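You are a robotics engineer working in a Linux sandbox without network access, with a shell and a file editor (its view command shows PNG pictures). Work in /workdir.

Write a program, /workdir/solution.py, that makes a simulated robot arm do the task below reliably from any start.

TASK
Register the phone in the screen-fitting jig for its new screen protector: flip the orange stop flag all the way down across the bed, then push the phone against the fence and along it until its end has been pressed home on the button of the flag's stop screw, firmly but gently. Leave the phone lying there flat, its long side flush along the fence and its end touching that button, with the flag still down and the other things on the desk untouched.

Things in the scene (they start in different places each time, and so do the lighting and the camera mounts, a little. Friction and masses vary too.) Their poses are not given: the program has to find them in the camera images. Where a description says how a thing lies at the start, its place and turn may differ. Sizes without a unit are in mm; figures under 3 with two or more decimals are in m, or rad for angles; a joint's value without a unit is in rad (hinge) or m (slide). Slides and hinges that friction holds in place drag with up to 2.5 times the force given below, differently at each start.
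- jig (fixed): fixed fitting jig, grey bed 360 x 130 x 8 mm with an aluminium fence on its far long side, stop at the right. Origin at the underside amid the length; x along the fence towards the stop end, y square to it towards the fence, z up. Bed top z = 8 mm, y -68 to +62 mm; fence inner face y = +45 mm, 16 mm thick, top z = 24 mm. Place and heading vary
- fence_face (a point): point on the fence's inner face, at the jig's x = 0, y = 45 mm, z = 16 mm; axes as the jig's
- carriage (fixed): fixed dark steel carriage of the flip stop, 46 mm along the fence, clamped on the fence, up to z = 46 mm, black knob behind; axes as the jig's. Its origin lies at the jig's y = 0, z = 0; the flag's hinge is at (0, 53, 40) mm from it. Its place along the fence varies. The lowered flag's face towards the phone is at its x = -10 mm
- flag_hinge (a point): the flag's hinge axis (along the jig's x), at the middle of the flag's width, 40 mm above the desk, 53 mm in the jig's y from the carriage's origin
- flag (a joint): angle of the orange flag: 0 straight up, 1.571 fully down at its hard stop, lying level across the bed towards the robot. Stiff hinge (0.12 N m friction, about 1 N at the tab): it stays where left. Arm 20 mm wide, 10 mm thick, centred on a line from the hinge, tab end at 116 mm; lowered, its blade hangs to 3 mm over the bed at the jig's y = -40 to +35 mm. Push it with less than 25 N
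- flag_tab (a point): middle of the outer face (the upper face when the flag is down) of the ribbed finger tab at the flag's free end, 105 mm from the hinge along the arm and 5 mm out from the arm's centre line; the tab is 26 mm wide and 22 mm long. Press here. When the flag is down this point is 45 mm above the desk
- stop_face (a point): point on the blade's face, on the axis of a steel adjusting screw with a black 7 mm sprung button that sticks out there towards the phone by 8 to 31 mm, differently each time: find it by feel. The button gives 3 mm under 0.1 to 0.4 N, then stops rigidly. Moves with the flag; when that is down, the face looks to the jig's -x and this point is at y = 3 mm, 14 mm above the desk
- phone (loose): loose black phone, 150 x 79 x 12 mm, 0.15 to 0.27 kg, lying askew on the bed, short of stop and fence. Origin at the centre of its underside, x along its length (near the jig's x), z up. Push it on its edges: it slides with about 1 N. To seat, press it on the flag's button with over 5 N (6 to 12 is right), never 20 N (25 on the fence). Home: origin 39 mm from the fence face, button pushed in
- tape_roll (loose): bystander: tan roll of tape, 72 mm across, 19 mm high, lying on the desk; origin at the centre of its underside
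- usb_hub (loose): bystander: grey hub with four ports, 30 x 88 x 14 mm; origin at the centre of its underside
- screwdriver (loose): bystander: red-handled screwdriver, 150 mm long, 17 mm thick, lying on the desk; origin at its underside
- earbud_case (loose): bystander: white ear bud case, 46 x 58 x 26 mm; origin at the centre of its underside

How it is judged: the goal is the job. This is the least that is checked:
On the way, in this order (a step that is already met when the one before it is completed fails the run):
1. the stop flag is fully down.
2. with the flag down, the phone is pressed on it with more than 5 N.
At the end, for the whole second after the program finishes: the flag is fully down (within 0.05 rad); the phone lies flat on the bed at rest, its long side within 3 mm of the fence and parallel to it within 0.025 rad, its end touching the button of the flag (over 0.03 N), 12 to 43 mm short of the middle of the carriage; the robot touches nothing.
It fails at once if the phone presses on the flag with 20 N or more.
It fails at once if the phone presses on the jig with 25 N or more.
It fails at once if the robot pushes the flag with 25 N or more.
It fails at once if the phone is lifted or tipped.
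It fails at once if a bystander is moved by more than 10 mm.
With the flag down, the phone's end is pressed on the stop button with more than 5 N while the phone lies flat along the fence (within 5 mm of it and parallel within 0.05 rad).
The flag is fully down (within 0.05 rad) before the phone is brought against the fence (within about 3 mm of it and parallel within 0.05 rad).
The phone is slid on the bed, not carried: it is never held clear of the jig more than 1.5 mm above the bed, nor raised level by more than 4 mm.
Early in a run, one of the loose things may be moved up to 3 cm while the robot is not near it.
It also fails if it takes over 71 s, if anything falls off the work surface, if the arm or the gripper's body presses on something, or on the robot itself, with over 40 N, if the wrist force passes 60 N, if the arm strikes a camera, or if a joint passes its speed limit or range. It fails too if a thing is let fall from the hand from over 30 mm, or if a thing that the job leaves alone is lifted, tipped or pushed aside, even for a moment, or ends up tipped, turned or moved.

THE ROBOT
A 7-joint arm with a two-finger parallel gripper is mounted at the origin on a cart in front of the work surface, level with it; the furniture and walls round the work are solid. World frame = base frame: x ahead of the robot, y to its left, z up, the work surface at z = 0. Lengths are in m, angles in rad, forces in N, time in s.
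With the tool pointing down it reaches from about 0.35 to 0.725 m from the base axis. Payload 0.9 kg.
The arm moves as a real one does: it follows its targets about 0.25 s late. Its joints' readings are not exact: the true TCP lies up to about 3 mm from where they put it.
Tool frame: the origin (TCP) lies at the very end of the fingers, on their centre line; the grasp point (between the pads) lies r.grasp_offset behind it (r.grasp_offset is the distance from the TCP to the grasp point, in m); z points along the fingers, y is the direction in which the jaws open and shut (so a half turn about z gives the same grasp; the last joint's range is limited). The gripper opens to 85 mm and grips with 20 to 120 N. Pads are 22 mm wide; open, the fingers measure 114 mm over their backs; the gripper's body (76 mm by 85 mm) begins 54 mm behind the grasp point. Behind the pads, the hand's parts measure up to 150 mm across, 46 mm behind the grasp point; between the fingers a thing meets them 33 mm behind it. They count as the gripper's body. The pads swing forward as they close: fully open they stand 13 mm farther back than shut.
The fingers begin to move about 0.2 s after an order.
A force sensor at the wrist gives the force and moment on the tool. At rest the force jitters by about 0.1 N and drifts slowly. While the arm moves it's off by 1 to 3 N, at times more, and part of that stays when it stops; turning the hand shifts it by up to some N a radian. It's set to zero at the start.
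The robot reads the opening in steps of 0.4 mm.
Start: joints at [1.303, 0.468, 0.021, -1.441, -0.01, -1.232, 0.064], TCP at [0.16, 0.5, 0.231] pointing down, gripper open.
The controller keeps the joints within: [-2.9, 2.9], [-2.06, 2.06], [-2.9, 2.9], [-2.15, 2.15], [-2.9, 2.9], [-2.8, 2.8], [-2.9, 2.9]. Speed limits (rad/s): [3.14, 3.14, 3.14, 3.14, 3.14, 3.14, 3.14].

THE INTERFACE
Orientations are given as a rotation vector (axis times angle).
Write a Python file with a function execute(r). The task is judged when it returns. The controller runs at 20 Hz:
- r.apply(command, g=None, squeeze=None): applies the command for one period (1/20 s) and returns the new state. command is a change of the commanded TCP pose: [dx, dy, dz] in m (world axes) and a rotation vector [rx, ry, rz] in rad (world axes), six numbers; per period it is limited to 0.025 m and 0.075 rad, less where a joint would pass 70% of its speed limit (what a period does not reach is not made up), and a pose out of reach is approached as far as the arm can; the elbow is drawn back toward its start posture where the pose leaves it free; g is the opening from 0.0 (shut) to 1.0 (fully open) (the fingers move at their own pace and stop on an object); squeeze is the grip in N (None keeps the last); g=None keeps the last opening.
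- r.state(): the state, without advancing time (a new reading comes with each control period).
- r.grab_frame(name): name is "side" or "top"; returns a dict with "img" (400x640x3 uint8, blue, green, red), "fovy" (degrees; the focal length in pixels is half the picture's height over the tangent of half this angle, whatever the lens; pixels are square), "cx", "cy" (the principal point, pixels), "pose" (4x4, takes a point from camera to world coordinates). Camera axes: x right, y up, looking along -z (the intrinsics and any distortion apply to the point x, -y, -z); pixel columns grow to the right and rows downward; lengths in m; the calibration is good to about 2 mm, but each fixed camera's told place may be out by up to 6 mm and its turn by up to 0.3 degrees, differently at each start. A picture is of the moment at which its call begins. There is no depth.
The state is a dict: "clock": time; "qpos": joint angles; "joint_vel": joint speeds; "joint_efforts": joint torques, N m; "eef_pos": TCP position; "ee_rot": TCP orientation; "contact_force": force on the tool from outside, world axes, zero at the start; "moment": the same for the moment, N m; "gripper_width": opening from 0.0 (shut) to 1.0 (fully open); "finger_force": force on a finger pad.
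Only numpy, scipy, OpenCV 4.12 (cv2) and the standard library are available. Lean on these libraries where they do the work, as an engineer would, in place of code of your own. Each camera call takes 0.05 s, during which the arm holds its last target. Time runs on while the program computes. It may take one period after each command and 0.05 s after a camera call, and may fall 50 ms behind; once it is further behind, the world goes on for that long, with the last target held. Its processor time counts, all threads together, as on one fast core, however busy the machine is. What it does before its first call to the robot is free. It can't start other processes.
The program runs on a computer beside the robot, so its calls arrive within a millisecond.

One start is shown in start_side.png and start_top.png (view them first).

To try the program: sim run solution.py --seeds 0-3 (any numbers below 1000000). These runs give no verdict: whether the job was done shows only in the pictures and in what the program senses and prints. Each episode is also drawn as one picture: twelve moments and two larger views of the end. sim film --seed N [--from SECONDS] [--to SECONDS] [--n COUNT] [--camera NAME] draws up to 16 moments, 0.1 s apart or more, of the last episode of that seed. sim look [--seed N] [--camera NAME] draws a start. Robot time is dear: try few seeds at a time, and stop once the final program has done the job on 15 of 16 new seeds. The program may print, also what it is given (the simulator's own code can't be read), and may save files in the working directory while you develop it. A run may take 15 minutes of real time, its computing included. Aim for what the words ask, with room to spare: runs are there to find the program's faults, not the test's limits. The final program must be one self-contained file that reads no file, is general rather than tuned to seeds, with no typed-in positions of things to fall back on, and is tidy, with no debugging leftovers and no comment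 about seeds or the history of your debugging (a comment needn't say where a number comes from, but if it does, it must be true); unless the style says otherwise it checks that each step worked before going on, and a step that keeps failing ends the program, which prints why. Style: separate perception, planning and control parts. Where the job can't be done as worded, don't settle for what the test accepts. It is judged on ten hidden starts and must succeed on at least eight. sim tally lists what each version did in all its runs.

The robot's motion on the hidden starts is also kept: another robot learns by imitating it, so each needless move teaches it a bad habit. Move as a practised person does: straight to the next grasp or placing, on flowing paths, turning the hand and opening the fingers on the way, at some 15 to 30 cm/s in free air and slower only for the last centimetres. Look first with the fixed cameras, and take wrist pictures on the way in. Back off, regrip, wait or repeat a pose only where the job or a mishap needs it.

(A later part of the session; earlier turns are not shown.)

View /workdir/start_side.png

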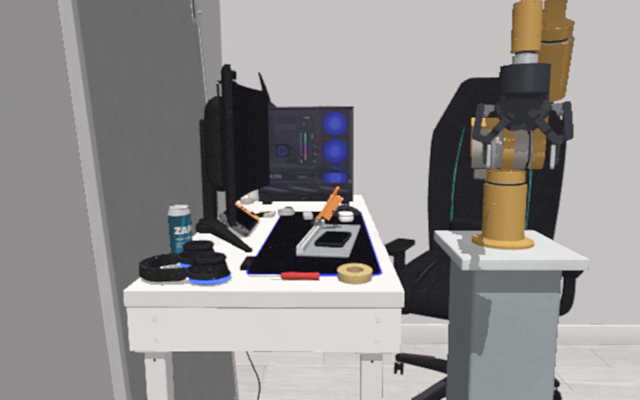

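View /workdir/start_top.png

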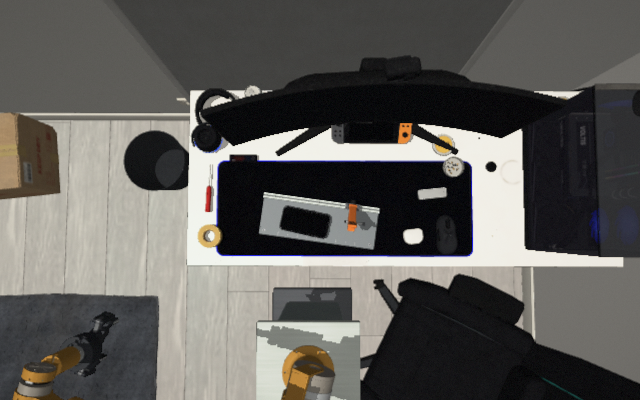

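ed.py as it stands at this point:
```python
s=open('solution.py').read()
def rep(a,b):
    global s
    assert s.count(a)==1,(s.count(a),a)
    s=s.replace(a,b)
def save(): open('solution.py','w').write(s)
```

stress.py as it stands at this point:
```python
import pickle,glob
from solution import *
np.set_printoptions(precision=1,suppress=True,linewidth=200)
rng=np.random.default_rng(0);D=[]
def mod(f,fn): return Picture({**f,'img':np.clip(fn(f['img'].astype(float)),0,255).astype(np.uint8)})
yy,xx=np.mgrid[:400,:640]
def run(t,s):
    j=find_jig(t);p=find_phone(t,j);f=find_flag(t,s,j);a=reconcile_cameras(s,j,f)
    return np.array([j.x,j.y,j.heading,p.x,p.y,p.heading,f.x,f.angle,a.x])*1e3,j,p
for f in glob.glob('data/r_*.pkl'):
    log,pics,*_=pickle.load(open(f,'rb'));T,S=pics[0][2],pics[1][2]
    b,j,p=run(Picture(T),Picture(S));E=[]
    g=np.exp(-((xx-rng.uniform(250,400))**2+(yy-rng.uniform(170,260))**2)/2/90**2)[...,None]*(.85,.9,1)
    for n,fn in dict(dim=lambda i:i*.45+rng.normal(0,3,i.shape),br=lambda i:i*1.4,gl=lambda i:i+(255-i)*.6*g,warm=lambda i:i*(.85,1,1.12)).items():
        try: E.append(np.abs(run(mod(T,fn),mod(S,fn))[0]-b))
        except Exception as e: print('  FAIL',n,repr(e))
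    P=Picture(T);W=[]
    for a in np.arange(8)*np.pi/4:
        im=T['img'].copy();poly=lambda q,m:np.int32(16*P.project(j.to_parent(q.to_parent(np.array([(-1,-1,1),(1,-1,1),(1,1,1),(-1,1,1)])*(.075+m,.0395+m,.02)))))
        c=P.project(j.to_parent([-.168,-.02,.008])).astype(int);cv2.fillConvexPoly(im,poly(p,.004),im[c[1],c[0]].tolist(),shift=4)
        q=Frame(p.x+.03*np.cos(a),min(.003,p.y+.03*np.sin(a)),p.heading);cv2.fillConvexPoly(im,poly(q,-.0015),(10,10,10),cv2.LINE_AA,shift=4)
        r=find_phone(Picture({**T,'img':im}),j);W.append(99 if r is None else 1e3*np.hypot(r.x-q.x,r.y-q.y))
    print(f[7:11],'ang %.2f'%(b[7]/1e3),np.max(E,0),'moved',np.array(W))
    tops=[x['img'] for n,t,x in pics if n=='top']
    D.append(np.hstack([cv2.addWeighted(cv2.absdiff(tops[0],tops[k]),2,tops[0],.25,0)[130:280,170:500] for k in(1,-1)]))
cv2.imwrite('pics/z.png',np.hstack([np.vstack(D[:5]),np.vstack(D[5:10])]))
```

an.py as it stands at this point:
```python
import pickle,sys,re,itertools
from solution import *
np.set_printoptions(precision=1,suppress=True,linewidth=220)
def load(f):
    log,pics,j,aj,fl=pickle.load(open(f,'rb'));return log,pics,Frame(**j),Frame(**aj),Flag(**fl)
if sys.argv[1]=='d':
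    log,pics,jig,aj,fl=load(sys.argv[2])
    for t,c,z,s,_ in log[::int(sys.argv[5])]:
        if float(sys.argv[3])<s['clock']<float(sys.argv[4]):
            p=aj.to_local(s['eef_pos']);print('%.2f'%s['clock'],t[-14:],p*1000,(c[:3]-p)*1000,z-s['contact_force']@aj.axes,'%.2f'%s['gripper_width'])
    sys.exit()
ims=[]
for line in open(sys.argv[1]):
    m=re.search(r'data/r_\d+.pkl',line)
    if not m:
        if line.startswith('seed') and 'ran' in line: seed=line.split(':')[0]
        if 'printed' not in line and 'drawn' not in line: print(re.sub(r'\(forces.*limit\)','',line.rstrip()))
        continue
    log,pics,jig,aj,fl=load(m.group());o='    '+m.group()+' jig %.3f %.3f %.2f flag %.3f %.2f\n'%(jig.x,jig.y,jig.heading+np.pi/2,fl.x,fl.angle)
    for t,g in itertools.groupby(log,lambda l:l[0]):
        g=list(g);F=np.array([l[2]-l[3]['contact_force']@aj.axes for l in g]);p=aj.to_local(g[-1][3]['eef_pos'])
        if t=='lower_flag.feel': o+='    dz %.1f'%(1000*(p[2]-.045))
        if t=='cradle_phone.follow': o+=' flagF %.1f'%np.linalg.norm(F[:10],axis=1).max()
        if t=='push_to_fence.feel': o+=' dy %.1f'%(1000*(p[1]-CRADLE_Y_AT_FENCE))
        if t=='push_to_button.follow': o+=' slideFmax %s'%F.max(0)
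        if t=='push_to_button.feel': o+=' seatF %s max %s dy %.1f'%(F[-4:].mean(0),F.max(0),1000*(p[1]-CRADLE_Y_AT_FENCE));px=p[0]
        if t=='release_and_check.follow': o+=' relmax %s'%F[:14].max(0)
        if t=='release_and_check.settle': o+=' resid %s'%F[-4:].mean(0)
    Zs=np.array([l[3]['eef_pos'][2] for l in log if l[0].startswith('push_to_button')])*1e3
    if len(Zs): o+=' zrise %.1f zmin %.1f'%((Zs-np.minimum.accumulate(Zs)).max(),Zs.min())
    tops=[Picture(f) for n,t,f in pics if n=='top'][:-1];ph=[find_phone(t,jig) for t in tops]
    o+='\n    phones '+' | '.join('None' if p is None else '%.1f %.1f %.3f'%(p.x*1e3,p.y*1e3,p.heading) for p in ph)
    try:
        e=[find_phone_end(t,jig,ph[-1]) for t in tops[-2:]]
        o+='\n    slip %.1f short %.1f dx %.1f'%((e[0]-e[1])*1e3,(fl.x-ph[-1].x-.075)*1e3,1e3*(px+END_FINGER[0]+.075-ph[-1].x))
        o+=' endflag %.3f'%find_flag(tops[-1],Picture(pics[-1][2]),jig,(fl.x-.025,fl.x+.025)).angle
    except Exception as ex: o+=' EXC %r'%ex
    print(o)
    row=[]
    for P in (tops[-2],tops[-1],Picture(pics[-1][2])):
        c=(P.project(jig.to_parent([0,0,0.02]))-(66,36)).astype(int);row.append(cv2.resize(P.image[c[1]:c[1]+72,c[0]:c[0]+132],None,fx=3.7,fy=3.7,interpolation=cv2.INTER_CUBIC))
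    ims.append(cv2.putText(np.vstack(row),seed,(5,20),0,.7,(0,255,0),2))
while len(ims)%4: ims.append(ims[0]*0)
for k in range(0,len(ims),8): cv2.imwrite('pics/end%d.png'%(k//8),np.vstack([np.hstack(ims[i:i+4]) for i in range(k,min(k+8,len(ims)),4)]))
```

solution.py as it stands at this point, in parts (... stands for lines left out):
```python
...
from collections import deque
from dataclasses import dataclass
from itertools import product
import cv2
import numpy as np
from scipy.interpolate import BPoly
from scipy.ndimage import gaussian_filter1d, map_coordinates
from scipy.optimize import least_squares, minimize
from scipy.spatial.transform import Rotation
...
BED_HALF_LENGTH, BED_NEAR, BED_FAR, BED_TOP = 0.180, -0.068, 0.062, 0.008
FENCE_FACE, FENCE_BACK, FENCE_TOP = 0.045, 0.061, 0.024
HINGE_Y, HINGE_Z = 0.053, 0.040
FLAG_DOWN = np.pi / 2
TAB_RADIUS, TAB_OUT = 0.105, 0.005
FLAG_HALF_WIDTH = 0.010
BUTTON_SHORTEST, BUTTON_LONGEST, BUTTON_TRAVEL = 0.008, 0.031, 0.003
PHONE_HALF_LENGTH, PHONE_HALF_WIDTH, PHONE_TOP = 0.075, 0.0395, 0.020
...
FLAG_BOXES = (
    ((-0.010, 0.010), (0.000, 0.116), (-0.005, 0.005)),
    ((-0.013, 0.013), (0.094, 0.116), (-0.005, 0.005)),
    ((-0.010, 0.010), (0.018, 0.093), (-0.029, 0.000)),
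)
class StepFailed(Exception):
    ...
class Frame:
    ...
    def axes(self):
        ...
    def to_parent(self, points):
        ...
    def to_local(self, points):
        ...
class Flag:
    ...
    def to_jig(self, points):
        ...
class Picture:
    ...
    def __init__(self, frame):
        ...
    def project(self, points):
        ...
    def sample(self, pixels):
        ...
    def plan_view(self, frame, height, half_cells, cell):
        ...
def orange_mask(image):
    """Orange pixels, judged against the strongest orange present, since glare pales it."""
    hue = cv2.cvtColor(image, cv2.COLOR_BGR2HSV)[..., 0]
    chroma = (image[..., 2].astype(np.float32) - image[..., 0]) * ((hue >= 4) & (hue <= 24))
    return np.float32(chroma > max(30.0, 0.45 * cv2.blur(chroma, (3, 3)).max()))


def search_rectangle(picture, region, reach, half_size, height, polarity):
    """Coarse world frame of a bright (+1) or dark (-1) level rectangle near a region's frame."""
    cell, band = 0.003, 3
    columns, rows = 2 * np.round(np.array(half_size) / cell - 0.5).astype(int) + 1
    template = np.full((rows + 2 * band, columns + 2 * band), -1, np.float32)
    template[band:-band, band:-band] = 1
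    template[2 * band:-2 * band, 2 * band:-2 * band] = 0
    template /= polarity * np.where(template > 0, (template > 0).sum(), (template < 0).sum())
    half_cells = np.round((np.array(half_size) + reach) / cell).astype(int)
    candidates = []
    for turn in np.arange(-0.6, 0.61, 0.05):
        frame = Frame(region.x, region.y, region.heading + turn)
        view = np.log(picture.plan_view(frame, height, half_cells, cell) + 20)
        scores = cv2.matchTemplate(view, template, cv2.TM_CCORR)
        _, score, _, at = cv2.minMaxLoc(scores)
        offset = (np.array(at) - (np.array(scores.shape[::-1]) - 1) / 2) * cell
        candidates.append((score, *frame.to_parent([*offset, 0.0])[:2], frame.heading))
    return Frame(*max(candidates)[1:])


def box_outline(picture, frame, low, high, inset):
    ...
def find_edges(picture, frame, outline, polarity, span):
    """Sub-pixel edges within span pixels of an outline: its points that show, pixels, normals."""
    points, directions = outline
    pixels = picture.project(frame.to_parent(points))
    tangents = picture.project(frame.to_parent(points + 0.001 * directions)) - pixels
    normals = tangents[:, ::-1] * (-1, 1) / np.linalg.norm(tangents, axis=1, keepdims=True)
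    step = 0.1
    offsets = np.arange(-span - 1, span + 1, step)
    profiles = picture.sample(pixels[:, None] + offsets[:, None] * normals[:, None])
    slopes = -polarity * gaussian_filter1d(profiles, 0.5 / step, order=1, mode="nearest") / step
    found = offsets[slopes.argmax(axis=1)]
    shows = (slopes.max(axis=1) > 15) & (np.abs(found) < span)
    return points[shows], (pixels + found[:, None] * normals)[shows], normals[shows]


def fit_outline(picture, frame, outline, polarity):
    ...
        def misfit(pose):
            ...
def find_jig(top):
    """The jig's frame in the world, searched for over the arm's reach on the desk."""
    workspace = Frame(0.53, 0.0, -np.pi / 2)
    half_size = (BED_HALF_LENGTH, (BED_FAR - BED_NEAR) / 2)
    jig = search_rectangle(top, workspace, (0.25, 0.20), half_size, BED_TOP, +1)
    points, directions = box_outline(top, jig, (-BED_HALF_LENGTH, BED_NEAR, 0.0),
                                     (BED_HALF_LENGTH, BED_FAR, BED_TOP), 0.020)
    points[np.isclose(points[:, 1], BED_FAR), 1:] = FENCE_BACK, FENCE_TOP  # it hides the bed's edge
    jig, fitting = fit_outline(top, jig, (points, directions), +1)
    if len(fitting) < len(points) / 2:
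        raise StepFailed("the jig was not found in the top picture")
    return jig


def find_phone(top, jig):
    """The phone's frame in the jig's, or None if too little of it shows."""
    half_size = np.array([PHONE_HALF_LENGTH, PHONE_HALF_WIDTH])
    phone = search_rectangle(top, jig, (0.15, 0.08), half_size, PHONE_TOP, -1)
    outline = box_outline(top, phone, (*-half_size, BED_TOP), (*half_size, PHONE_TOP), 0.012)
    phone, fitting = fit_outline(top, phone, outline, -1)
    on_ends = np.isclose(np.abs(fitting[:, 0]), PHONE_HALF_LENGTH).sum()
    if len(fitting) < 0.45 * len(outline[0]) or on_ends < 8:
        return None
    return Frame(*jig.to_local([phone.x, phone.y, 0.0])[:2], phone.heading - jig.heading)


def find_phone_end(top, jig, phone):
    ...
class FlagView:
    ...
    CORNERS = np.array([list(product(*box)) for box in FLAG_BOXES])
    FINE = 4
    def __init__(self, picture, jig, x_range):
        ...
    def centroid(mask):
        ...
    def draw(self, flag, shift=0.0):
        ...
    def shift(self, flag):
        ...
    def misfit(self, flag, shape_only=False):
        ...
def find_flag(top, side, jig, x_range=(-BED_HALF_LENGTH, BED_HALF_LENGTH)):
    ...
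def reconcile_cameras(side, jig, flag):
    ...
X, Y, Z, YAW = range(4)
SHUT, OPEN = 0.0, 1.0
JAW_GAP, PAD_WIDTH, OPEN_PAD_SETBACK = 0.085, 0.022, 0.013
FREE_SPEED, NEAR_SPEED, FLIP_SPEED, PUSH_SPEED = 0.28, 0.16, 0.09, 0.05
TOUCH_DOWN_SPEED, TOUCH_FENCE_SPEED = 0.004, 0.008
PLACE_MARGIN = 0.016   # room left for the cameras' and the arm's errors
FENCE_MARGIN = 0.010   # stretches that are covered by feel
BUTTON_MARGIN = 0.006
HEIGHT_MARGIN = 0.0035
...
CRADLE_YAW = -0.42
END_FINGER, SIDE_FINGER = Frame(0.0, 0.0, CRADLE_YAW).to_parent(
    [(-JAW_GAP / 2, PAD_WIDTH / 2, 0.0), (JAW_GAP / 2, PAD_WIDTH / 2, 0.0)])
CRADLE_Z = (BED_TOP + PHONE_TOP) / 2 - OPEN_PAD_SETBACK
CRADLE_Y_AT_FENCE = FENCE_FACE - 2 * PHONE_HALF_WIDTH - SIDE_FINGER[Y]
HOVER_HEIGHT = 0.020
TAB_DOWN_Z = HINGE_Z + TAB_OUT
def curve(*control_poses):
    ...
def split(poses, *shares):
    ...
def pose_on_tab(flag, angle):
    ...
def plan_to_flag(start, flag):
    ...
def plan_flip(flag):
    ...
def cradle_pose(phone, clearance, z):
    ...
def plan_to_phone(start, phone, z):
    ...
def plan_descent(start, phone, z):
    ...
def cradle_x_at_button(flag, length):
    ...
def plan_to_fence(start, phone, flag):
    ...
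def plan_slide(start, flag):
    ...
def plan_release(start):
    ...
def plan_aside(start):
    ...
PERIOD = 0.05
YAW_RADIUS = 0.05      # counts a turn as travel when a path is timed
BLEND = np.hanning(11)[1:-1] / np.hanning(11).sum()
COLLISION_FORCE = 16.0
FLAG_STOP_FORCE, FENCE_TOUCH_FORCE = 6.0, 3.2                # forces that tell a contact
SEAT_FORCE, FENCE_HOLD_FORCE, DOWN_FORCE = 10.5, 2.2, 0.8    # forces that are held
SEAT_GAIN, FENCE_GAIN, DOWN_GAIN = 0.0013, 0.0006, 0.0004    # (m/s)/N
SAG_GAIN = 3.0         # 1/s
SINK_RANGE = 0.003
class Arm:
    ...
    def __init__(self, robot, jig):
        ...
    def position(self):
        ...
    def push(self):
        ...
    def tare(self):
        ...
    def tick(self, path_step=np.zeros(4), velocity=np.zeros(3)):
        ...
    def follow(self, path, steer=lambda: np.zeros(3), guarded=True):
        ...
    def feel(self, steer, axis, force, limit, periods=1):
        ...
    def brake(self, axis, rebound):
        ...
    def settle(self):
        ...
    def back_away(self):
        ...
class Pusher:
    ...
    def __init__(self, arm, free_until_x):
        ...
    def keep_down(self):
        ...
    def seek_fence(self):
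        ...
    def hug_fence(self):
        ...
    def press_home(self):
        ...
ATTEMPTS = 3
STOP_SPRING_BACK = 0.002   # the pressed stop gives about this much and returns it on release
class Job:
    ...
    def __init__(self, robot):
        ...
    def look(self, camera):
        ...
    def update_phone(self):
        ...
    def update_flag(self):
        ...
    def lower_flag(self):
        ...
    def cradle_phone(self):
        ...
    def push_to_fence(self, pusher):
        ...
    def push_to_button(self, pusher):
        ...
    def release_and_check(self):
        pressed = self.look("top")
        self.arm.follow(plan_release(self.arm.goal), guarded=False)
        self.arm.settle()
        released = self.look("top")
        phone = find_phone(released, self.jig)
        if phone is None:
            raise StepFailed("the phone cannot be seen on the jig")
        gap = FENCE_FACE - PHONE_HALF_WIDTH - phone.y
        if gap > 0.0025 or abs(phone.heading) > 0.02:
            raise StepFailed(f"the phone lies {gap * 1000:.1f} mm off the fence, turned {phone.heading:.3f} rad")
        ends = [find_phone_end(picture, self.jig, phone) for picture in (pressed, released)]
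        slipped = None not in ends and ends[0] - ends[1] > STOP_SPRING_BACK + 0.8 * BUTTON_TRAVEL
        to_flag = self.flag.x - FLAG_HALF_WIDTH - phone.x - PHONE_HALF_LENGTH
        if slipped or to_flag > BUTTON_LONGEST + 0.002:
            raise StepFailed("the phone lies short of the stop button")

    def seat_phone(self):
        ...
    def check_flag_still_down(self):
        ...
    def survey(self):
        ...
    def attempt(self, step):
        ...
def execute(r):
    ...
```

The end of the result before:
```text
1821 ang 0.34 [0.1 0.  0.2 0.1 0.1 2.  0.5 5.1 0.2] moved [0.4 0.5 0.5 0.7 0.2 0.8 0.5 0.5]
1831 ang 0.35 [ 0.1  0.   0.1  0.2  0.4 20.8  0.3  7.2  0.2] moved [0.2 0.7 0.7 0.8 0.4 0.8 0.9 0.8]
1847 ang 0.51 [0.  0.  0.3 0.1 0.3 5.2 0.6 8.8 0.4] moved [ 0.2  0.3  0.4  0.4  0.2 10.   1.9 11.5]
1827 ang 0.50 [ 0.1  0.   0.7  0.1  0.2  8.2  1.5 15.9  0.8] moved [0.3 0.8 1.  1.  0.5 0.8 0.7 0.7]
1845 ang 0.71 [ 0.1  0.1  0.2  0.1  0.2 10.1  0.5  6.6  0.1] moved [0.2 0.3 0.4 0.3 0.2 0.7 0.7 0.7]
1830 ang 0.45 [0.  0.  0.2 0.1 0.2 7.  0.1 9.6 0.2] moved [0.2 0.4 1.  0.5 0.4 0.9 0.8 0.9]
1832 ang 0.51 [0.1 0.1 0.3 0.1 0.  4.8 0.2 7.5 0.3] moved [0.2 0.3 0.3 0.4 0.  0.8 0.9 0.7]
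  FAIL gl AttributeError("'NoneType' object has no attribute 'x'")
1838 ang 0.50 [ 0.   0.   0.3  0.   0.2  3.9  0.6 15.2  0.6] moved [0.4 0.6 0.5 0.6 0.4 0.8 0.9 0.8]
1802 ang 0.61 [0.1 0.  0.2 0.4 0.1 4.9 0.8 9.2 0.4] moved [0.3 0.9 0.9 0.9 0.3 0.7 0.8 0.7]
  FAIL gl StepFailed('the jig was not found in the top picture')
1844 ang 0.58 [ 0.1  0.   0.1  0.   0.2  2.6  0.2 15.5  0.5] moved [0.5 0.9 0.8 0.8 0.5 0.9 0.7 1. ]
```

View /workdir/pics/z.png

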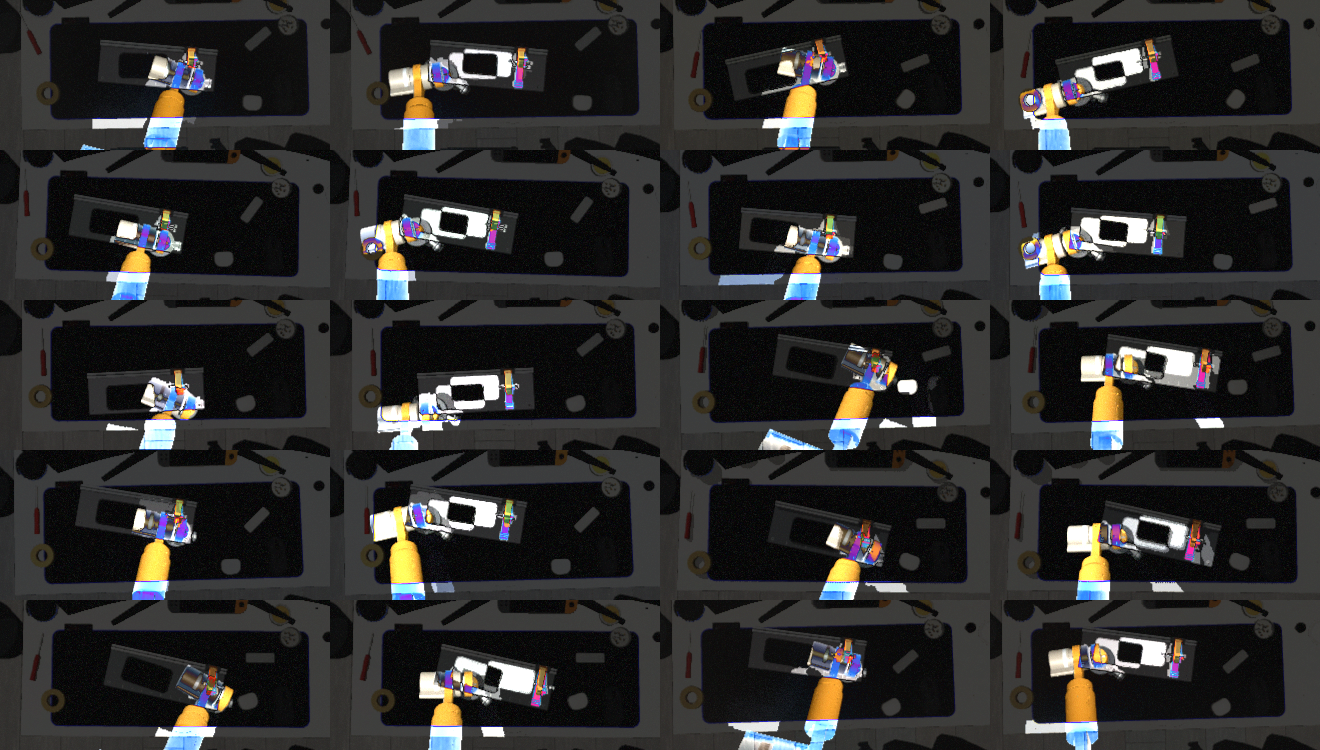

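```bash
cd /workdir; python3 - <<'E'
from ed import rep,save
rep('''np.log(picture.plan_view(frame, height, half_cells, cell) + 20)
        scores = cv2.matchTemplate(view,''','''picture.plan_view(frame, height, half_cells, cell)
        contrast = np.clip(view - cv2.blur(view, (9, 9)), -10, 10)
        scores = cv2.matchTemplate(contrast,''')
rep("slopes.max(axis=1) > 15","slopes.max(axis=1) > 8")
save()
E
python3 stress.py
cat > chk.py <<'E'
import pickle,glob
from solution import *
for f in glob.glob('data/r_*.pkl'):
    log,pics,j,*_=pickle.load(open(f,'rb'))
    print(' | '.join('None' if p is None else '%.1f %.1f %.3f'%(p.x*1e3,p.y*1e3,p.heading) for p in [find_phone(Picture(x),Frame(**j)) for n,t,x in pics if n=='top'][:6]))
E
python3 chk.py
cat > wrap3.py <<'E'

_i=Job.__init__;_u=Job.update_phone
def _init(self,r):
    _i(self,r);self.true=self.flag;self.flag=Flag(self.flag.x+.04,self.flag.angle);self.n=0
def _up(self):
    ok=_u(self);self.n+=1
    if self.n==2: self.phone=Frame(self.phone.x+.022,self.phone.y+.02,self.phone.heading)
    return ok
_s=Job.survey
def _sv(self): self.flag=self.true;_s(self)
Job.__init__=_init;Job.update_phone=_up;Job.survey=_sv
E
cat solution.py wrap3.py wrap.py > exp.py; sim run exp.py --seeds 14 > o.txt; python3 an.py o.txt; grep drawn o.txt
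```

```text
1821 ang 0.34 [0.1 0.  0.1 0.1 0.1 1.9 0.5 5.1 0.2] moved [0.4 0.6 0.5 0.7 0.3 0.6 0.1 0.5]
1831 ang 0.35 [0.1 0.  0.1 0.1 0.1 5.2 0.3 6.4 0.4] moved [0.2 0.7 0.7 0.8 0.5 0.8 0.8 0.8]
1847 ang 0.51 [0.  0.  0.1 0.1 0.3 5.4 0.6 8.8 0.4] moved [ 0.2  0.3  0.4  0.4  0.2 10.   1.9  0.8]
1827 ang 0.50 [ 0.1  0.   0.6  0.1  0.2  3.2  1.4 12.7  0.5] moved [0.3 0.9 1.  1.  0.4 0.7 0.7 0.7]
1845 ang 0.71 [0.1 0.1 0.2 0.2 0.1 4.5 0.5 6.6 0.1] moved [0.1 0.3 0.3 0.3 0.2 0.6 0.6 0.7]
1830 ang 0.45 [0.  0.  0.2 0.  0.1 5.6 0.1 9.6 0.2] moved [0.2 0.4 1.  0.5 0.4 0.9 0.8 0.9]
1832 ang 0.51 [0.1 0.1 0.3 0.1 0.  4.8 0.2 7.5 0.3] moved [0.2 0.3 0.3 0.4 0.2 0.8 0.9 0.7]
1838 ang 0.50 [ 0.   0.   0.2  0.1  0.1  2.3  0.7 13.4  0.6] moved [0.3 0.6 0.5 0.5 0.3 0.8 0.7 0.8]
1802 ang 0.61 [0.1 0.  0.3 0.  0.2 7.5 0.9 8.5 0.4] moved [0.3 0.9 0.9 0.9 0.3 0.7 0.7 0.7]
1844 ang 0.58 [ 0.1  0.   0.2  0.   0.3  4.5  0.1 15.   0.5] moved [0.4 0.9 0.8 0.8 0.6 0.9 0.3 0.9]
-42.9 -8.1 0.057 | -42.5 -8.3 0.054 | -42.7 -8.7 0.066 | 1.8 4.6 0.009 | -0.8 5.3 -0.002 | -0.8 5.3 -0.000
-43.2 -9.4 -0.004 | -42.3 -10.6 0.003 | -43.7 -10.8 0.018 | 28.8 4.6 0.009 | 17.2 5.3 0.009 | 17.1 5.3 0.007
-49.1 -19.0 0.014 | -48.1 -18.3 0.001 | -49.8 -19.9 0.012 | -2.3 4.7 0.009 | -3.0 5.6 0.003
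-43.2 -14.0 -0.001 | -42.5 -13.9 -0.010 | -44.5 -14.9 0.009 | 42.4 4.9 0.011 | 19.1 5.1 -0.001
-54.7 -8.3 -0.104 | -54.7 -8.4 -0.105 | 54.2 5.7 -0.001 | 47.0 4.7 0.004 | 45.4 5.6 -0.009
-56.0 -20.9 0.013 | -55.2 -19.7 0.025 | -56.7 -21.7 0.011 | 26.8 5.1 0.012 | 2.6 5.3 -0.001 | 2.6 5.3 -0.001
-72.5 -7.7 -0.071 | -71.4 -8.2 -0.047 | -73.3 -8.9 -0.046 | -12.5 4.5 0.007 | -13.6 5.2 0.003
-63.2 -11.7 -0.073 | -63.1 -11.8 -0.075 | None | 22.1 5.1 0.009 | 21.5 5.9 -0.014
-40.3 -14.0 -0.003 | -39.9 -14.1 0.007 | -42.0 -14.1 0.002 | 19.6 4.7 -0.000 | 7.5 4.7 0.001 | 7.7 4.7 0.001
-59.9 -8.6 -0.031 | -59.4 -8.7 -0.034 | -60.3 -9.2 -0.029 | 15.2 4.5 0.002 | 13.5 5.3 0.001 | 13.5 5.3 -0.002
seed 14: ran (26.95 s, 0.05 s of it while the program computed)
  peaks : {'wrist_N': 10.79, 'joint_speed': 0.3}
    Trying again: the fingers did not meet the flag's hard stop.
    Done: the flag is down and the phone is seated on the fence and the button.
    data/r_179904917.pkl jig 0.473 0.061 0.16 flag 0.127 1.58
    dz -7.2    dz -0.5 flagF 8.0 dy 1.0 slideFmax [3.6 6.5 1.3] seatF [ 9.9  2.9 -1.2] max [10.1  3.4  1.4] dy 0.0 relmax [10.6  2.9  2. ] resid [-0.2 -0.5  0.9] zrise 0.6 zmin -0.9
    phones -48.1 -11.9 -0.025 | -48.1 -11.9 -0.026 | -48.1 -11.9 -0.025 | -47.0 -11.9 -0.029 | -49.4 -13.5 -0.003 | 22.0 5.0 0.003 | 20.8 5.6 -0.001
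    slip 2.4 short 31.3 dx 11.8 endflag 1.584
1 run
seed 14 drawn, picture: /workdir/pics/film_19_14.png
```

```bash
cd /workdir; python3 - <<'E'
from ed import rep,save
rep('''picture.plan_view(frame, height, half_cells, cell)
        contrast = np.clip(view - cv2.blur(view, (9, 9)), -10, 10)
        scores = cv2.matchTemplate(contrast,''','''picture.plan_view(frame, height, half_cells, cell)
        scores = cv2.matchTemplate(cue(view),''')
rep('''def search_rectangle(picture, region, reach, half_size, height, polarity):
    """Coarse world frame of a bright (+1) or dark (-1) level rectangle near a region's frame."""''','''def local_brightness(view):
    return np.clip(view - cv2.blur(view, (9, 9)), -10, 10)


def darkness(view):
    return -np.log(view + 20)


def search_rectangle(picture, region, reach, half_size, height, cue):
    """Coarse world frame of the level rectangle near a region's frame that stands out most by a cue."""''')
rep("template /= polarity * np.where","template /= np.where")
rep("half_size, BED_TOP, +1)","half_size, BED_TOP, local_brightness)")
rep("half_size, PHONE_TOP, -1)","half_size, PHONE_TOP, darkness)")
rep('''    if len(fitting) < 0.45 * len(outline[0]) or on_ends < 8:''','''    dark, bright = np.percentile(top.plan_view(jig, BED_TOP, np.array([34, 12]), 0.005), (10, 75))
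    inside = np.percentile(top.plan_view(phone, PHONE_TOP, np.array([13, 6]), 0.005), 40)
    if len(fitting) < 0.45 * len(outline[0]) or on_ends < 8 or inside > (dark + bright) / 2:''')
rep("abs(phone.heading) > 0.02:","abs(phone.heading) > 0.023:")
save()
E
python3 stress.py; python3 chk.py; sed -n '/- planning/,$p' solution.py
```

```text
1799 ang 0.61 [ 0.1  0.   0.2  0.1  0.1  1.1  0.5 10.8  0.3] moved [0.3 0.6 0.7 0.8 0.5 0.9 0.8 0.7]
1821 ang 0.34 [0.1 0.  0.2 0.1 0.1 1.7 0.4 5.3 0.2] moved [0.4 0.5 0.5 0.7 0.2 0.6 0.1 0.5]
1831 ang 0.35 [ 0.1  0.   0.2  0.2  0.4 21.5  0.3  6.4  0.4] moved [0.2 0.7 0.7 0.8 0.4 0.8 0.9 0.8]
1847 ang 0.51 [ 0.   0.   0.2  0.1  0.5 18.7  0.2  8.8  0.4] moved [ 0.2  0.3  0.4  0.4  0.2 10.   1.9 11.5]
1827 ang 0.50 [ 0.1  0.2  0.2  0.2  0.1  5.1  1.  12.7  0.5] moved [0.3 0.9 1.  1.  0.5 0.8 0.7 0.7]
1845 ang 0.71 [ 0.1  0.   0.2  0.   0.3 12.9  0.5  6.2  0.2] moved [0.2 0.3 0.4 0.3 0.2 0.7 0.7 0.8]
1830 ang 0.45 [0.  0.  0.2 0.1 0.4 5.9 0.4 9.6 0.2] moved [0.2 0.4 1.  0.5 0.4 0.9 0.8 0.9]
1832 ang 0.51 [0.1 0.1 0.4 0.1 0.3 4.8 0.2 7.5 0.2] moved [0.2 0.3 0.3 0.4 0.2 0.8 0.9 0.7]
  FAIL gl AttributeError("'NoneType' object has no attribute 'x'")
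1838 ang 0.50 [ 0.1  0.   0.6  0.2  0.1  5.2  0.2 13.4  0.6] moved [0.3 0.6 0.5 0.5 0.3 0.8 0.7 0.8]
1802 ang 0.61 [ 0.1  0.1  0.3  0.2  0.   5.   0.3 14.5  0.4] moved [0.3 0.9 0.9 0.9 0.3 0.7 0.8 0.7]
1844 ang 0.58 [ 0.1  0.1  0.4  0.2  0.5  2.8  0.1 15.   0.5] moved [0.4 0.9 0.9 0.8 0.4 0.9 0.3 1. ]
-48.1 -11.9 -0.025 | -48.1 -11.9 -0.026 | -48.1 -11.9 -0.025 | -47.0 -11.9 -0.029 | -49.3 -13.5 -0.004 | 22.0 5.0 0.003
-42.9 -8.1 0.058 | -42.6 -8.3 0.053 | -42.7 -8.7 0.066 | 1.8 4.6 0.009 | -0.7 5.3 -0.001 | -0.8 5.3 -0.001
-43.2 -9.4 -0.005 | -42.3 -10.6 0.002 | -43.8 -10.8 0.016 | 17.6 4.5 0.008 | 17.2 5.4 0.008 | 17.0 5.2 0.005
-49.1 -19.0 0.014 | -48.1 -18.8 0.015 | -49.8 -19.9 0.012 | -2.3 4.7 0.009 | -3.0 5.6 0.002
-43.2 -13.9 -0.008 | -42.4 -13.8 -0.012 | -44.5 -14.9 0.010 | 18.7 4.6 0.001 | 19.0 5.2 -0.001
-54.8 -8.4 -0.097 | -54.7 -8.4 -0.102 | -55.2 -9.4 -0.103 | 46.9 4.7 0.003 | 45.4 5.4 0.002
-56.0 -20.9 0.013 | -55.1 -19.7 0.024 | -56.7 -21.7 0.011 | 3.9 4.8 0.005 | 2.6 5.3 -0.001 | 2.5 5.3 -0.001
-72.5 -7.7 -0.071 | -71.4 -7.9 -0.064 | -73.3 -8.8 -0.045 | -12.6 4.5 0.009 | -13.5 5.2 0.001
-63.2 -11.7 -0.073 | -63.1 -11.8 -0.075 | None | 22.1 5.0 0.010 | 21.6 6.0 -0.013
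-40.3 -14.0 -0.003 | -40.0 -14.1 0.006 | -42.4 -14.2 0.004 | 6.9 4.7 -0.001 | 7.5 4.7 0.001 | 7.7 4.7 0.001
-59.8 -8.5 -0.034 | -59.4 -8.7 -0.034 | -60.3 -9.2 -0.028 | 15.2 4.5 0.002 | 13.6 5.3 -0.002 | 13.5 5.4 -0.003
# -------------------------------------------------------------------- planning
# A hand pose is (x, y, z, yaw) in the jig's frame, tool pointing down; yaw is
# the heading of the line along which the jaws open. A path is a list of legs,
# each an array of poses with the speed at which to run through them.

X, Y, Z, YAW = range(4)
SHUT, OPEN = 0.0, 1.0
JAW_GAP, PAD_WIDTH, OPEN_PAD_SETBACK = 0.085, 0.022, 0.013

FREE_SPEED, NEAR_SPEED, FLIP_SPEED, PUSH_SPEED = 0.28, 0.16, 0.09, 0.05
TOUCH_DOWN_SPEED, TOUCH_FENCE_SPEED = 0.004, 0.008
PLACE_MARGIN = 0.016   # room left for the cameras' and the arm's errors
FENCE_MARGIN = 0.010   # stretches that are covered by feel
BUTTON_MARGIN = 0.006
HEIGHT_MARGIN = 0.0035

# Turned by this yaw, the open pads' edges meet the middles of the phone's end and long side.
CRADLE_YAW = -0.42
END_FINGER, SIDE_FINGER = Frame(0.0, 0.0, CRADLE_YAW).to_parent(
    [(-JAW_GAP / 2, PAD_WIDTH / 2, 0.0), (JAW_GAP / 2, PAD_WIDTH / 2, 0.0)])
CRADLE_Z = (BED_TOP + PHONE_TOP) / 2 - OPEN_PAD_SETBACK
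CRADLE_Y_AT_FENCE = FENCE_FACE - 2 * PHONE_HALF_WIDTH - SIDE_FINGER[Y]
HOVER_HEIGHT = 0.020
TAB_DOWN_Z = HINGE_Z + TAB_OUT


def curve(*control_poses):
    """Poses along a Bezier curve."""
    return BPoly(np.array(control_poses, float)[:, None], [0, 1])(np.linspace(0, 1, 60))


def split(poses, *shares):
    """Cut a run of poses into consecutive parts at these shares of it."""
    cuts = [round(share * (len(poses) - 1)) for share in (0.0, *shares, 1.0)]
    return [poses[begin:end + 1] for begin, end in zip(cuts, cuts[1:])]


def pose_on_tab(flag, angle):
    """Shut fingers with their near edge on the tab, with the flag at this angle."""
    radius = TAB_RADIUS + np.interp(angle, (0.0, FLAG_DOWN), (-0.005, 0.006))
    edge = Flag(flag.x, angle).to_jig([0.0, radius, TAB_OUT])
    return np.r_[edge + (0.0, PAD_WIDTH / 2, 0.0), 0.0]


def plan_to_flag(start, flag):
    """Swoop in behind the flag's tab."""
    behind = pose_on_tab(flag, flag.angle - PLACE_MARGIN / TAB_RADIUS)
    towards_start = (start - behind) * (1, 1, 0, 0)
    lead = towards_start * min(1.0, 0.06 / np.linalg.norm(towards_start))
    above = behind + (0.0, 0.008, 0.030, 0.0)
    return [(curve(start, above + lead + (0, 0, 0.03, 0), above + (0, 0, 0.02, 0), above), FREE_SPEED),
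            (curve(above, behind + (0.0, 0.008, 0.0, 0.0), behind), NEAR_SPEED)]


def plan_flip(flag):
    """Follow the tab's arc to just above the flag's hard stop."""
    last = FLAG_DOWN - HEIGHT_MARGIN / TAB_RADIUS
    first = min(flag.angle, last) - PLACE_MARGIN / TAB_RADIUS
    slow = last - 0.1
    return [(np.array([pose_on_tab(flag, a) for a in np.linspace(begin, end, 30)]), speed)
            for begin, end, speed in ((first, slow, FLIP_SPEED), (slow, last, FLIP_SPEED / 3))]


def cradle_pose(phone, clearance, z):
    """The fingers standing this far off the phone's rear end and near side."""
    end, side = phone.to_parent([(-PHONE_HALF_LENGTH, -clearance, 0.0), (-clearance, -PHONE_HALF_WIDTH, 0.0)])
    return np.array([end[X] - END_FINGER[X] - clearance, side[Y] - SIDE_FINGER[Y] - clearance, z, CRADLE_YAW])


def plan_to_phone(start, phone, z):
    """Arch over to a pose above the phone's near rear corner: lift off, cross, sink."""
    hover = cradle_pose(phone, PLACE_MARGIN, z + HOVER_HEIGHT)
    rise, fall = start.copy(), hover.copy()
    rise[Z] = fall[Z] = TAB_DOWN_Z + 0.035
    arch = curve(start, rise, fall, fall, hover)
    return list(zip(split(arch, 0.2, 0.7), (NEAR_SPEED, FREE_SPEED, NEAR_SPEED)))


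def plan_descent(start, phone, z):
    """Come down beside the phone, first making up for any change in its place."""
    beside = cradle_pose(phone, PLACE_MARGIN, z)
    hover = beside + (0.0, 0.0, HOVER_HEIGHT, 0.0)
    return [(curve(start, hover), NEAR_SPEED), (curve(hover, beside), NEAR_SPEED / 2)]


def cradle_x_at_button(flag, length):
    """The hand's x when the phone's end is this far from the flag's face."""
    return flag.x - FLAG_HALF_WIDTH - length - 2 * PHONE_HALF_LENGTH - END_FINGER[X]


def plan_to_fence(start, phone, flag):
    """Close in on the corner, then bring the phone to just short of the fence."""
    touch = cradle_pose(phone, 0.0, start[Z])
    touch[X] = min(touch[X], cradle_x_at_button(flag, BUTTON_LONGEST) - PLACE_MARGIN)
    short = touch.copy()
    short[Y] = CRADLE_Y_AT_FENCE - FENCE_MARGIN
    touch[Y] = min(touch[Y], short[Y])
    return [(part, PUSH_SPEED) for part in split(curve(start, touch, short), 0.8)]


def plan_slide(start, flag):
    """Along the fence, to just short of the longest button."""
    short = start.copy()
    short[X] = max(start[X], cradle_x_at_button(flag, BUTTON_LONGEST) - BUTTON_MARGIN)
    return [(curve(start, short), PUSH_SPEED)]


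def plan_release(start):
    """Let go without dragging the phone, and uncover it for the top camera.

    The side finger swings clear while the end finger still holds the phone on
    the button; only then does the end finger back off, straight along the fence.
    """
    swing = -0.08
    pivot_shift = END_FINGER - Frame(0.0, 0.0, swing).to_parent(END_FINGER)
    swung = start + np.r_[pivot_shift, swing] - (0.002, 0.0, 0.0, 0.0)
    clear = swung - (0.018, 0.0, 0.0, 0.0)
    away = clear + (-0.055, -0.025, 0.070, 0.0)
    return [(curve(start, swung), 0.018), (curve(swung, clear), PUSH_SPEED),
            (curve(clear, clear - (0.020, 0.0, 0.0, 0.0), away), NEAR_SPEED)]


def plan_aside(start):
    """Up over the flag's height and off the jig's near rear corner."""
    aside = np.array([-BED_HALF_LENGTH, BED_NEAR - 0.05, 0.19, start[YAW]])
    rise = start.copy()
    rise[Z] = aside[Z]
    return [(curve(start, rise, aside), FREE_SPEED)]


# --------------------------------------------------------------------- control

PERIOD = 0.05
YAW_RADIUS = 0.05      # counts a turn as travel when a path is timed
BLEND = np.hanning(11)[1:-1] / np.hanning(11).sum()
COLLISION_FORCE = 16.0
FLAG_STOP_FORCE, FENCE_TOUCH_FORCE = 6.0, 3.2                # forces that tell a contact
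SEAT_FORCE, FENCE_HOLD_FORCE, DOWN_FORCE = 10.5, 2.2, 0.8    # forces that are held
SEAT_GAIN, FENCE_GAIN, DOWN_GAIN = 0.0013, 0.0006, 0.0004    # (m/s)/N
SAG_GAIN = 3.0         # 1/s
SINK_RANGE = 0.003


class Arm:
    """Drives the hand in the jig's frame.

    Path steps are spread over the next few periods, so that one leg flows
    into the next; corrections by feel act at once, on top of them.
    """

    def __init__(self, robot, jig):
        self.robot, self.jig = robot, jig
        self.state = robot.state()
        jaws = Rotation.from_rotvec(self.state["ee_rot"]).as_matrix()[:, 1] @ jig.axes
        self.goal = np.r_[self.position, np.arctan2(jaws[Y], jaws[X])]
        self.pending = np.zeros((len(BLEND), 4))
        self.opening = None
        self.readings = deque([self.state["contact_force"] @ jig.axes], maxlen=10)
        self.zero = np.zeros(3)

    @property
    def position(self):
        return self.jig.to_local(self.state["eef_pos"])

    @property
    def push(self):
        """The force that the hand exerts."""
        return self.zero - self.readings[-1]

    def tare(self):
        """Take the recent readings, made in free air, as zero."""
        self.zero = np.median(self.readings, axis=0)

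    def tick(self, path_step=np.zeros(4), velocity=np.zeros(3)):
        correction = np.r_[velocity * PERIOD, 0.0]
        self.goal = self.goal + path_step + correction
        self.pending += np.outer(BLEND, path_step)
        step = self.pending[0] + correction
        self.pending = np.vstack([self.pending[1:], np.zeros(4)])
        self.state = self.robot.apply(np.r_[self.jig.axes @ step[:3], 0.0, 0.0, step[YAW]], g=self.opening)
        self.readings.append(self.state["contact_force"] @ self.jig.axes)

    def follow(self, path, steer=lambda: np.zeros(3), guarded=True):
        """Run through a path, adding steer's velocity. Returns with the hand still moving."""
        poses = np.vstack([leg for leg, _ in path])
        speeds = np.concatenate([np.full(len(leg), speed) for leg, speed in path])
        lengths = np.linalg.norm(np.diff(poses, axis=0) * (1, 1, 1, YAW_RADIUS), axis=1)
        times = np.r_[0.0, np.cumsum(lengths / speeds[1:])]
        ticks = np.linspace(0.0, times[-1], int(np.ceil(times[-1] / PERIOD)) + 1)
        for step in np.diff([np.interp(ticks, times, column) for column in poses.T]).T:
            self.tick(step, steer())
            if guarded and np.linalg.norm(self.push) > COLLISION_FORCE:
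                raise StepFailed("the hand met something in its way")

    def feel(self, steer, axis, force, limit, periods=1):
        """Move at steer's velocity until the push along an axis has reached a signed force."""
        sign, held = np.sign(force), 0
        deadline = self.state["clock"] + 10.0
        while sign * (limit - self.position[axis]) > 0 and self.state["clock"] < deadline:
            self.tick(velocity=steer())
            held = held + 1 if sign * self.push[axis] >= abs(force) else 0
            if held >= periods:
                return True
        return False

    def brake(self, axis, rebound):
        """Stop pressing on: take back at once the lead that the target has over the lagging arm."""
        change = self.position[axis] + rebound - self.goal[axis]
        self.tick(velocity=np.eye(3)[axis] * change / PERIOD)

    def settle(self):
        """Let the motion under way run out."""
        for _ in range(len(BLEND) + 2):
            self.tick()

    def back_away(self):
        """After a mishap: drop the motion under way, yield to the load and rise clear."""
        self.goal = self.goal - self.pending.sum(axis=0)
        self.pending[:] = 0.0
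        lead = self.goal[:3] - self.position
        for _ in range(4):
            self.tick(velocity=-lead / (4 * PERIOD))
        eased = self.goal - np.r_[0.012 * self.push / max(np.linalg.norm(self.push), 5.0), 0.0]
        eased[Z] = max(eased[Z], self.goal[Z])
        self.follow([(curve(self.goal, eased), PUSH_SPEED / 2),
                     (curve(eased, eased + (0.0, 0.0, 0.06, 0.0)), NEAR_SPEED)], guarded=False)


class Pusher:
    """Velocities for the hand while it pushes the phone by feel."""

    def __init__(self, arm, free_until_x):
        self.arm, self.free_until_x = arm, free_until_x
        self.lowest = arm.goal[Z] - SINK_RANGE
        self.ride_height = 0.0   # of the unloaded hand over its target

    def keep_down(self):
        """Bear down lightly, and follow the arm's sag: on springing back the pads would lift the phone."""
        arm = self.arm
        sag = max(arm.goal[Z] + self.ride_height - arm.position[Z], 0.0)
        rate = -SAG_GAIN * sag - DOWN_GAIN * (arm.push[Z] + DOWN_FORCE)
        return max(rate, (self.lowest - arm.goal[Z]) / PERIOD)

    def seek_fence(self):
        """Slant towards the fence, so that the end finger closes up as well."""
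        arm = self.arm
        if arm.push[Y] < FENCE_TOUCH_FORCE / 2:
            self.ride_height = arm.position[Z] - arm.goal[Z]
        forward = arm.goal[X] < self.free_until_x
        return TOUCH_FENCE_SPEED * np.array([forward, 1.0, 0.0])

    def hug_fence(self):
        return np.array([0.0, FENCE_GAIN * (FENCE_HOLD_FORCE - self.arm.push[Y]), self.keep_down()])

    def press_home(self):
        return self.hug_fence() + (SEAT_GAIN * (SEAT_FORCE - self.arm.push[X]), 0.0, 0.0)


# --------------------------------------------------------------------- the job

ATTEMPTS = 3
STOP_SPRING_BACK = 0.002   # the pressed stop gives about this much and returns it on release


class Job:
    """The steps of the job, each with its check."""

    def __init__(self, robot):
        self.robot = robot
        top, side = self.look("top"), self.look("side")
        self.jig = find_jig(top)
        self.flag = find_flag(top, side, self.jig)
        self.phone = find_phone(top, self.jig)
        if self.phone is None:
            raise StepFailed("the phone was not found on the jig")
        self.arm = Arm(robot, reconcile_cameras(side, self.jig, self.flag))
        self.cradle_z = CRADLE_Z

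    def look(self, camera):
        return Picture(self.robot.grab_frame(camera))

    def update_phone(self):
        """Look for the phone again, as it may have been moved; tells whether it was seen."""
        seen = find_phone(self.look("top"), self.jig)
        self.phone = seen or self.phone
        return seen is not None

    def update_flag(self):
        near_carriage = (self.flag.x - 0.025, self.flag.x + 0.025)
        self.flag = find_flag(self.look("top"), self.look("side"), self.jig, near_carriage)

    def lower_flag(self):
        arm = self.arm
        arm.opening = SHUT
        arm.follow(plan_to_flag(arm.goal, self.flag) + plan_flip(self.flag))
        if not arm.feel(lambda: np.array([0.0, 0.0, -TOUCH_DOWN_SPEED]), Z, -FLAG_STOP_FORCE,
                        TAB_DOWN_Z - 2 * HEIGHT_MARGIN):
            raise StepFailed("the fingers did not meet the flag's hard stop")
        height_error = arm.position[Z] - TAB_DOWN_Z
        arm.brake(Z, rebound=0.003)
        if height_error > HEIGHT_MARGIN:
            raise StepFailed(f"the flag stuck {height_error * 1000:.0f} mm above its hard stop")
        self.cradle_z = CRADLE_Z + max(height_error, -HEIGHT_MARGIN / 2)

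    def cradle_phone(self):
        arm = self.arm
        self.update_phone()
        lift_off, *cross_over = plan_to_phone(arm.goal, self.phone, self.cradle_z)
        arm.follow([lift_off], guarded=False)
        arm.opening = OPEN
        arm.follow(cross_over)
        self.update_phone()
        arm.follow(plan_descent(arm.goal, self.phone, self.cradle_z))

    def push_to_fence(self, pusher):
        arm = self.arm
        close_in, push = plan_to_fence(arm.goal, self.phone, self.flag)
        arm.follow([close_in])
        arm.tare()
        arm.follow([push])
        if not arm.feel(pusher.seek_fence, Y, FENCE_TOUCH_FORCE, CRADLE_Y_AT_FENCE + PLACE_MARGIN):
            raise StepFailed("the phone did not come up against the fence")
        arm.brake(Y, rebound=-0.0003)

    def push_to_button(self, pusher):
        arm = self.arm
        arm.follow(plan_slide(arm.goal, self.flag), pusher.hug_fence)
        farthest = cradle_x_at_button(self.flag, 0.0) + PLACE_MARGIN
        if not arm.feel(pusher.press_home, X, SEAT_FORCE - 1.0, farthest, periods=5):
            raise StepFailed("the phone did not come up against the stop button")

    def release_and_check(self):
        pressed = self.look("top")
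        self.arm.follow(plan_release(self.arm.goal), guarded=False)
        self.arm.settle()
        released = self.look("top")
        phone = find_phone(released, self.jig)
        if phone is None:
            raise StepFailed("the phone cannot be seen on the jig")
        gap = FENCE_FACE - PHONE_HALF_WIDTH - phone.y
        if gap > 0.0025 or abs(phone.heading) > 0.023:
            raise StepFailed(f"the phone lies {gap * 1000:.1f} mm off the fence, turned {phone.heading:.3f} rad")
        ends = [find_phone_end(picture, self.jig, phone) for picture in (pressed, released)]
        slipped = None not in ends and ends[0] - ends[1] > STOP_SPRING_BACK + 0.8 * BUTTON_TRAVEL
        to_flag = self.flag.x - FLAG_HALF_WIDTH - phone.x - PHONE_HALF_LENGTH
        if slipped or to_flag > BUTTON_LONGEST + 0.002:
            raise StepFailed("the phone lies short of the stop button")

    def seat_phone(self):
        self.cradle_phone()
        pusher = Pusher(self.arm, cradle_x_at_button(self.flag, BUTTON_LONGEST) - PLACE_MARGIN)
        self.push_to_fence(pusher)
        self.push_to_button(pusher)
        self.release_and_check()

    def check_flag_still_down(self):
        self.update_flag()
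        if self.flag.angle < FLAG_DOWN - 0.1:
            raise StepFailed("the flag has come up again")

    def survey(self):
        """After a mishap: move out of both cameras' way and find the flag and the phone afresh."""
        self.arm.follow(plan_aside(self.arm.goal))
        self.arm.settle()
        self.update_flag()
        if not self.update_phone():
            raise StepFailed("the phone is no longer to be found on the jig")

    def attempt(self, step):
        for tries_left in reversed(range(ATTEMPTS)):
            try:
                return step()
            except StepFailed as failure:
                self.arm.back_away()
                if not tries_left:
                    self.arm.settle()
                    raise
                print(f"Trying again: {failure}.")
                self.survey()


def execute(r):
    try:
        job = Job(r)
        job.attempt(job.lower_flag)
        job.attempt(job.seat_phone)
        job.check_flag_still_down()
    except StepFailed as failure:
        print(f"Stopped: {failure}.")
    else:
        print("Done: the flag is down and the phone is seated on the fence and the button.")
```

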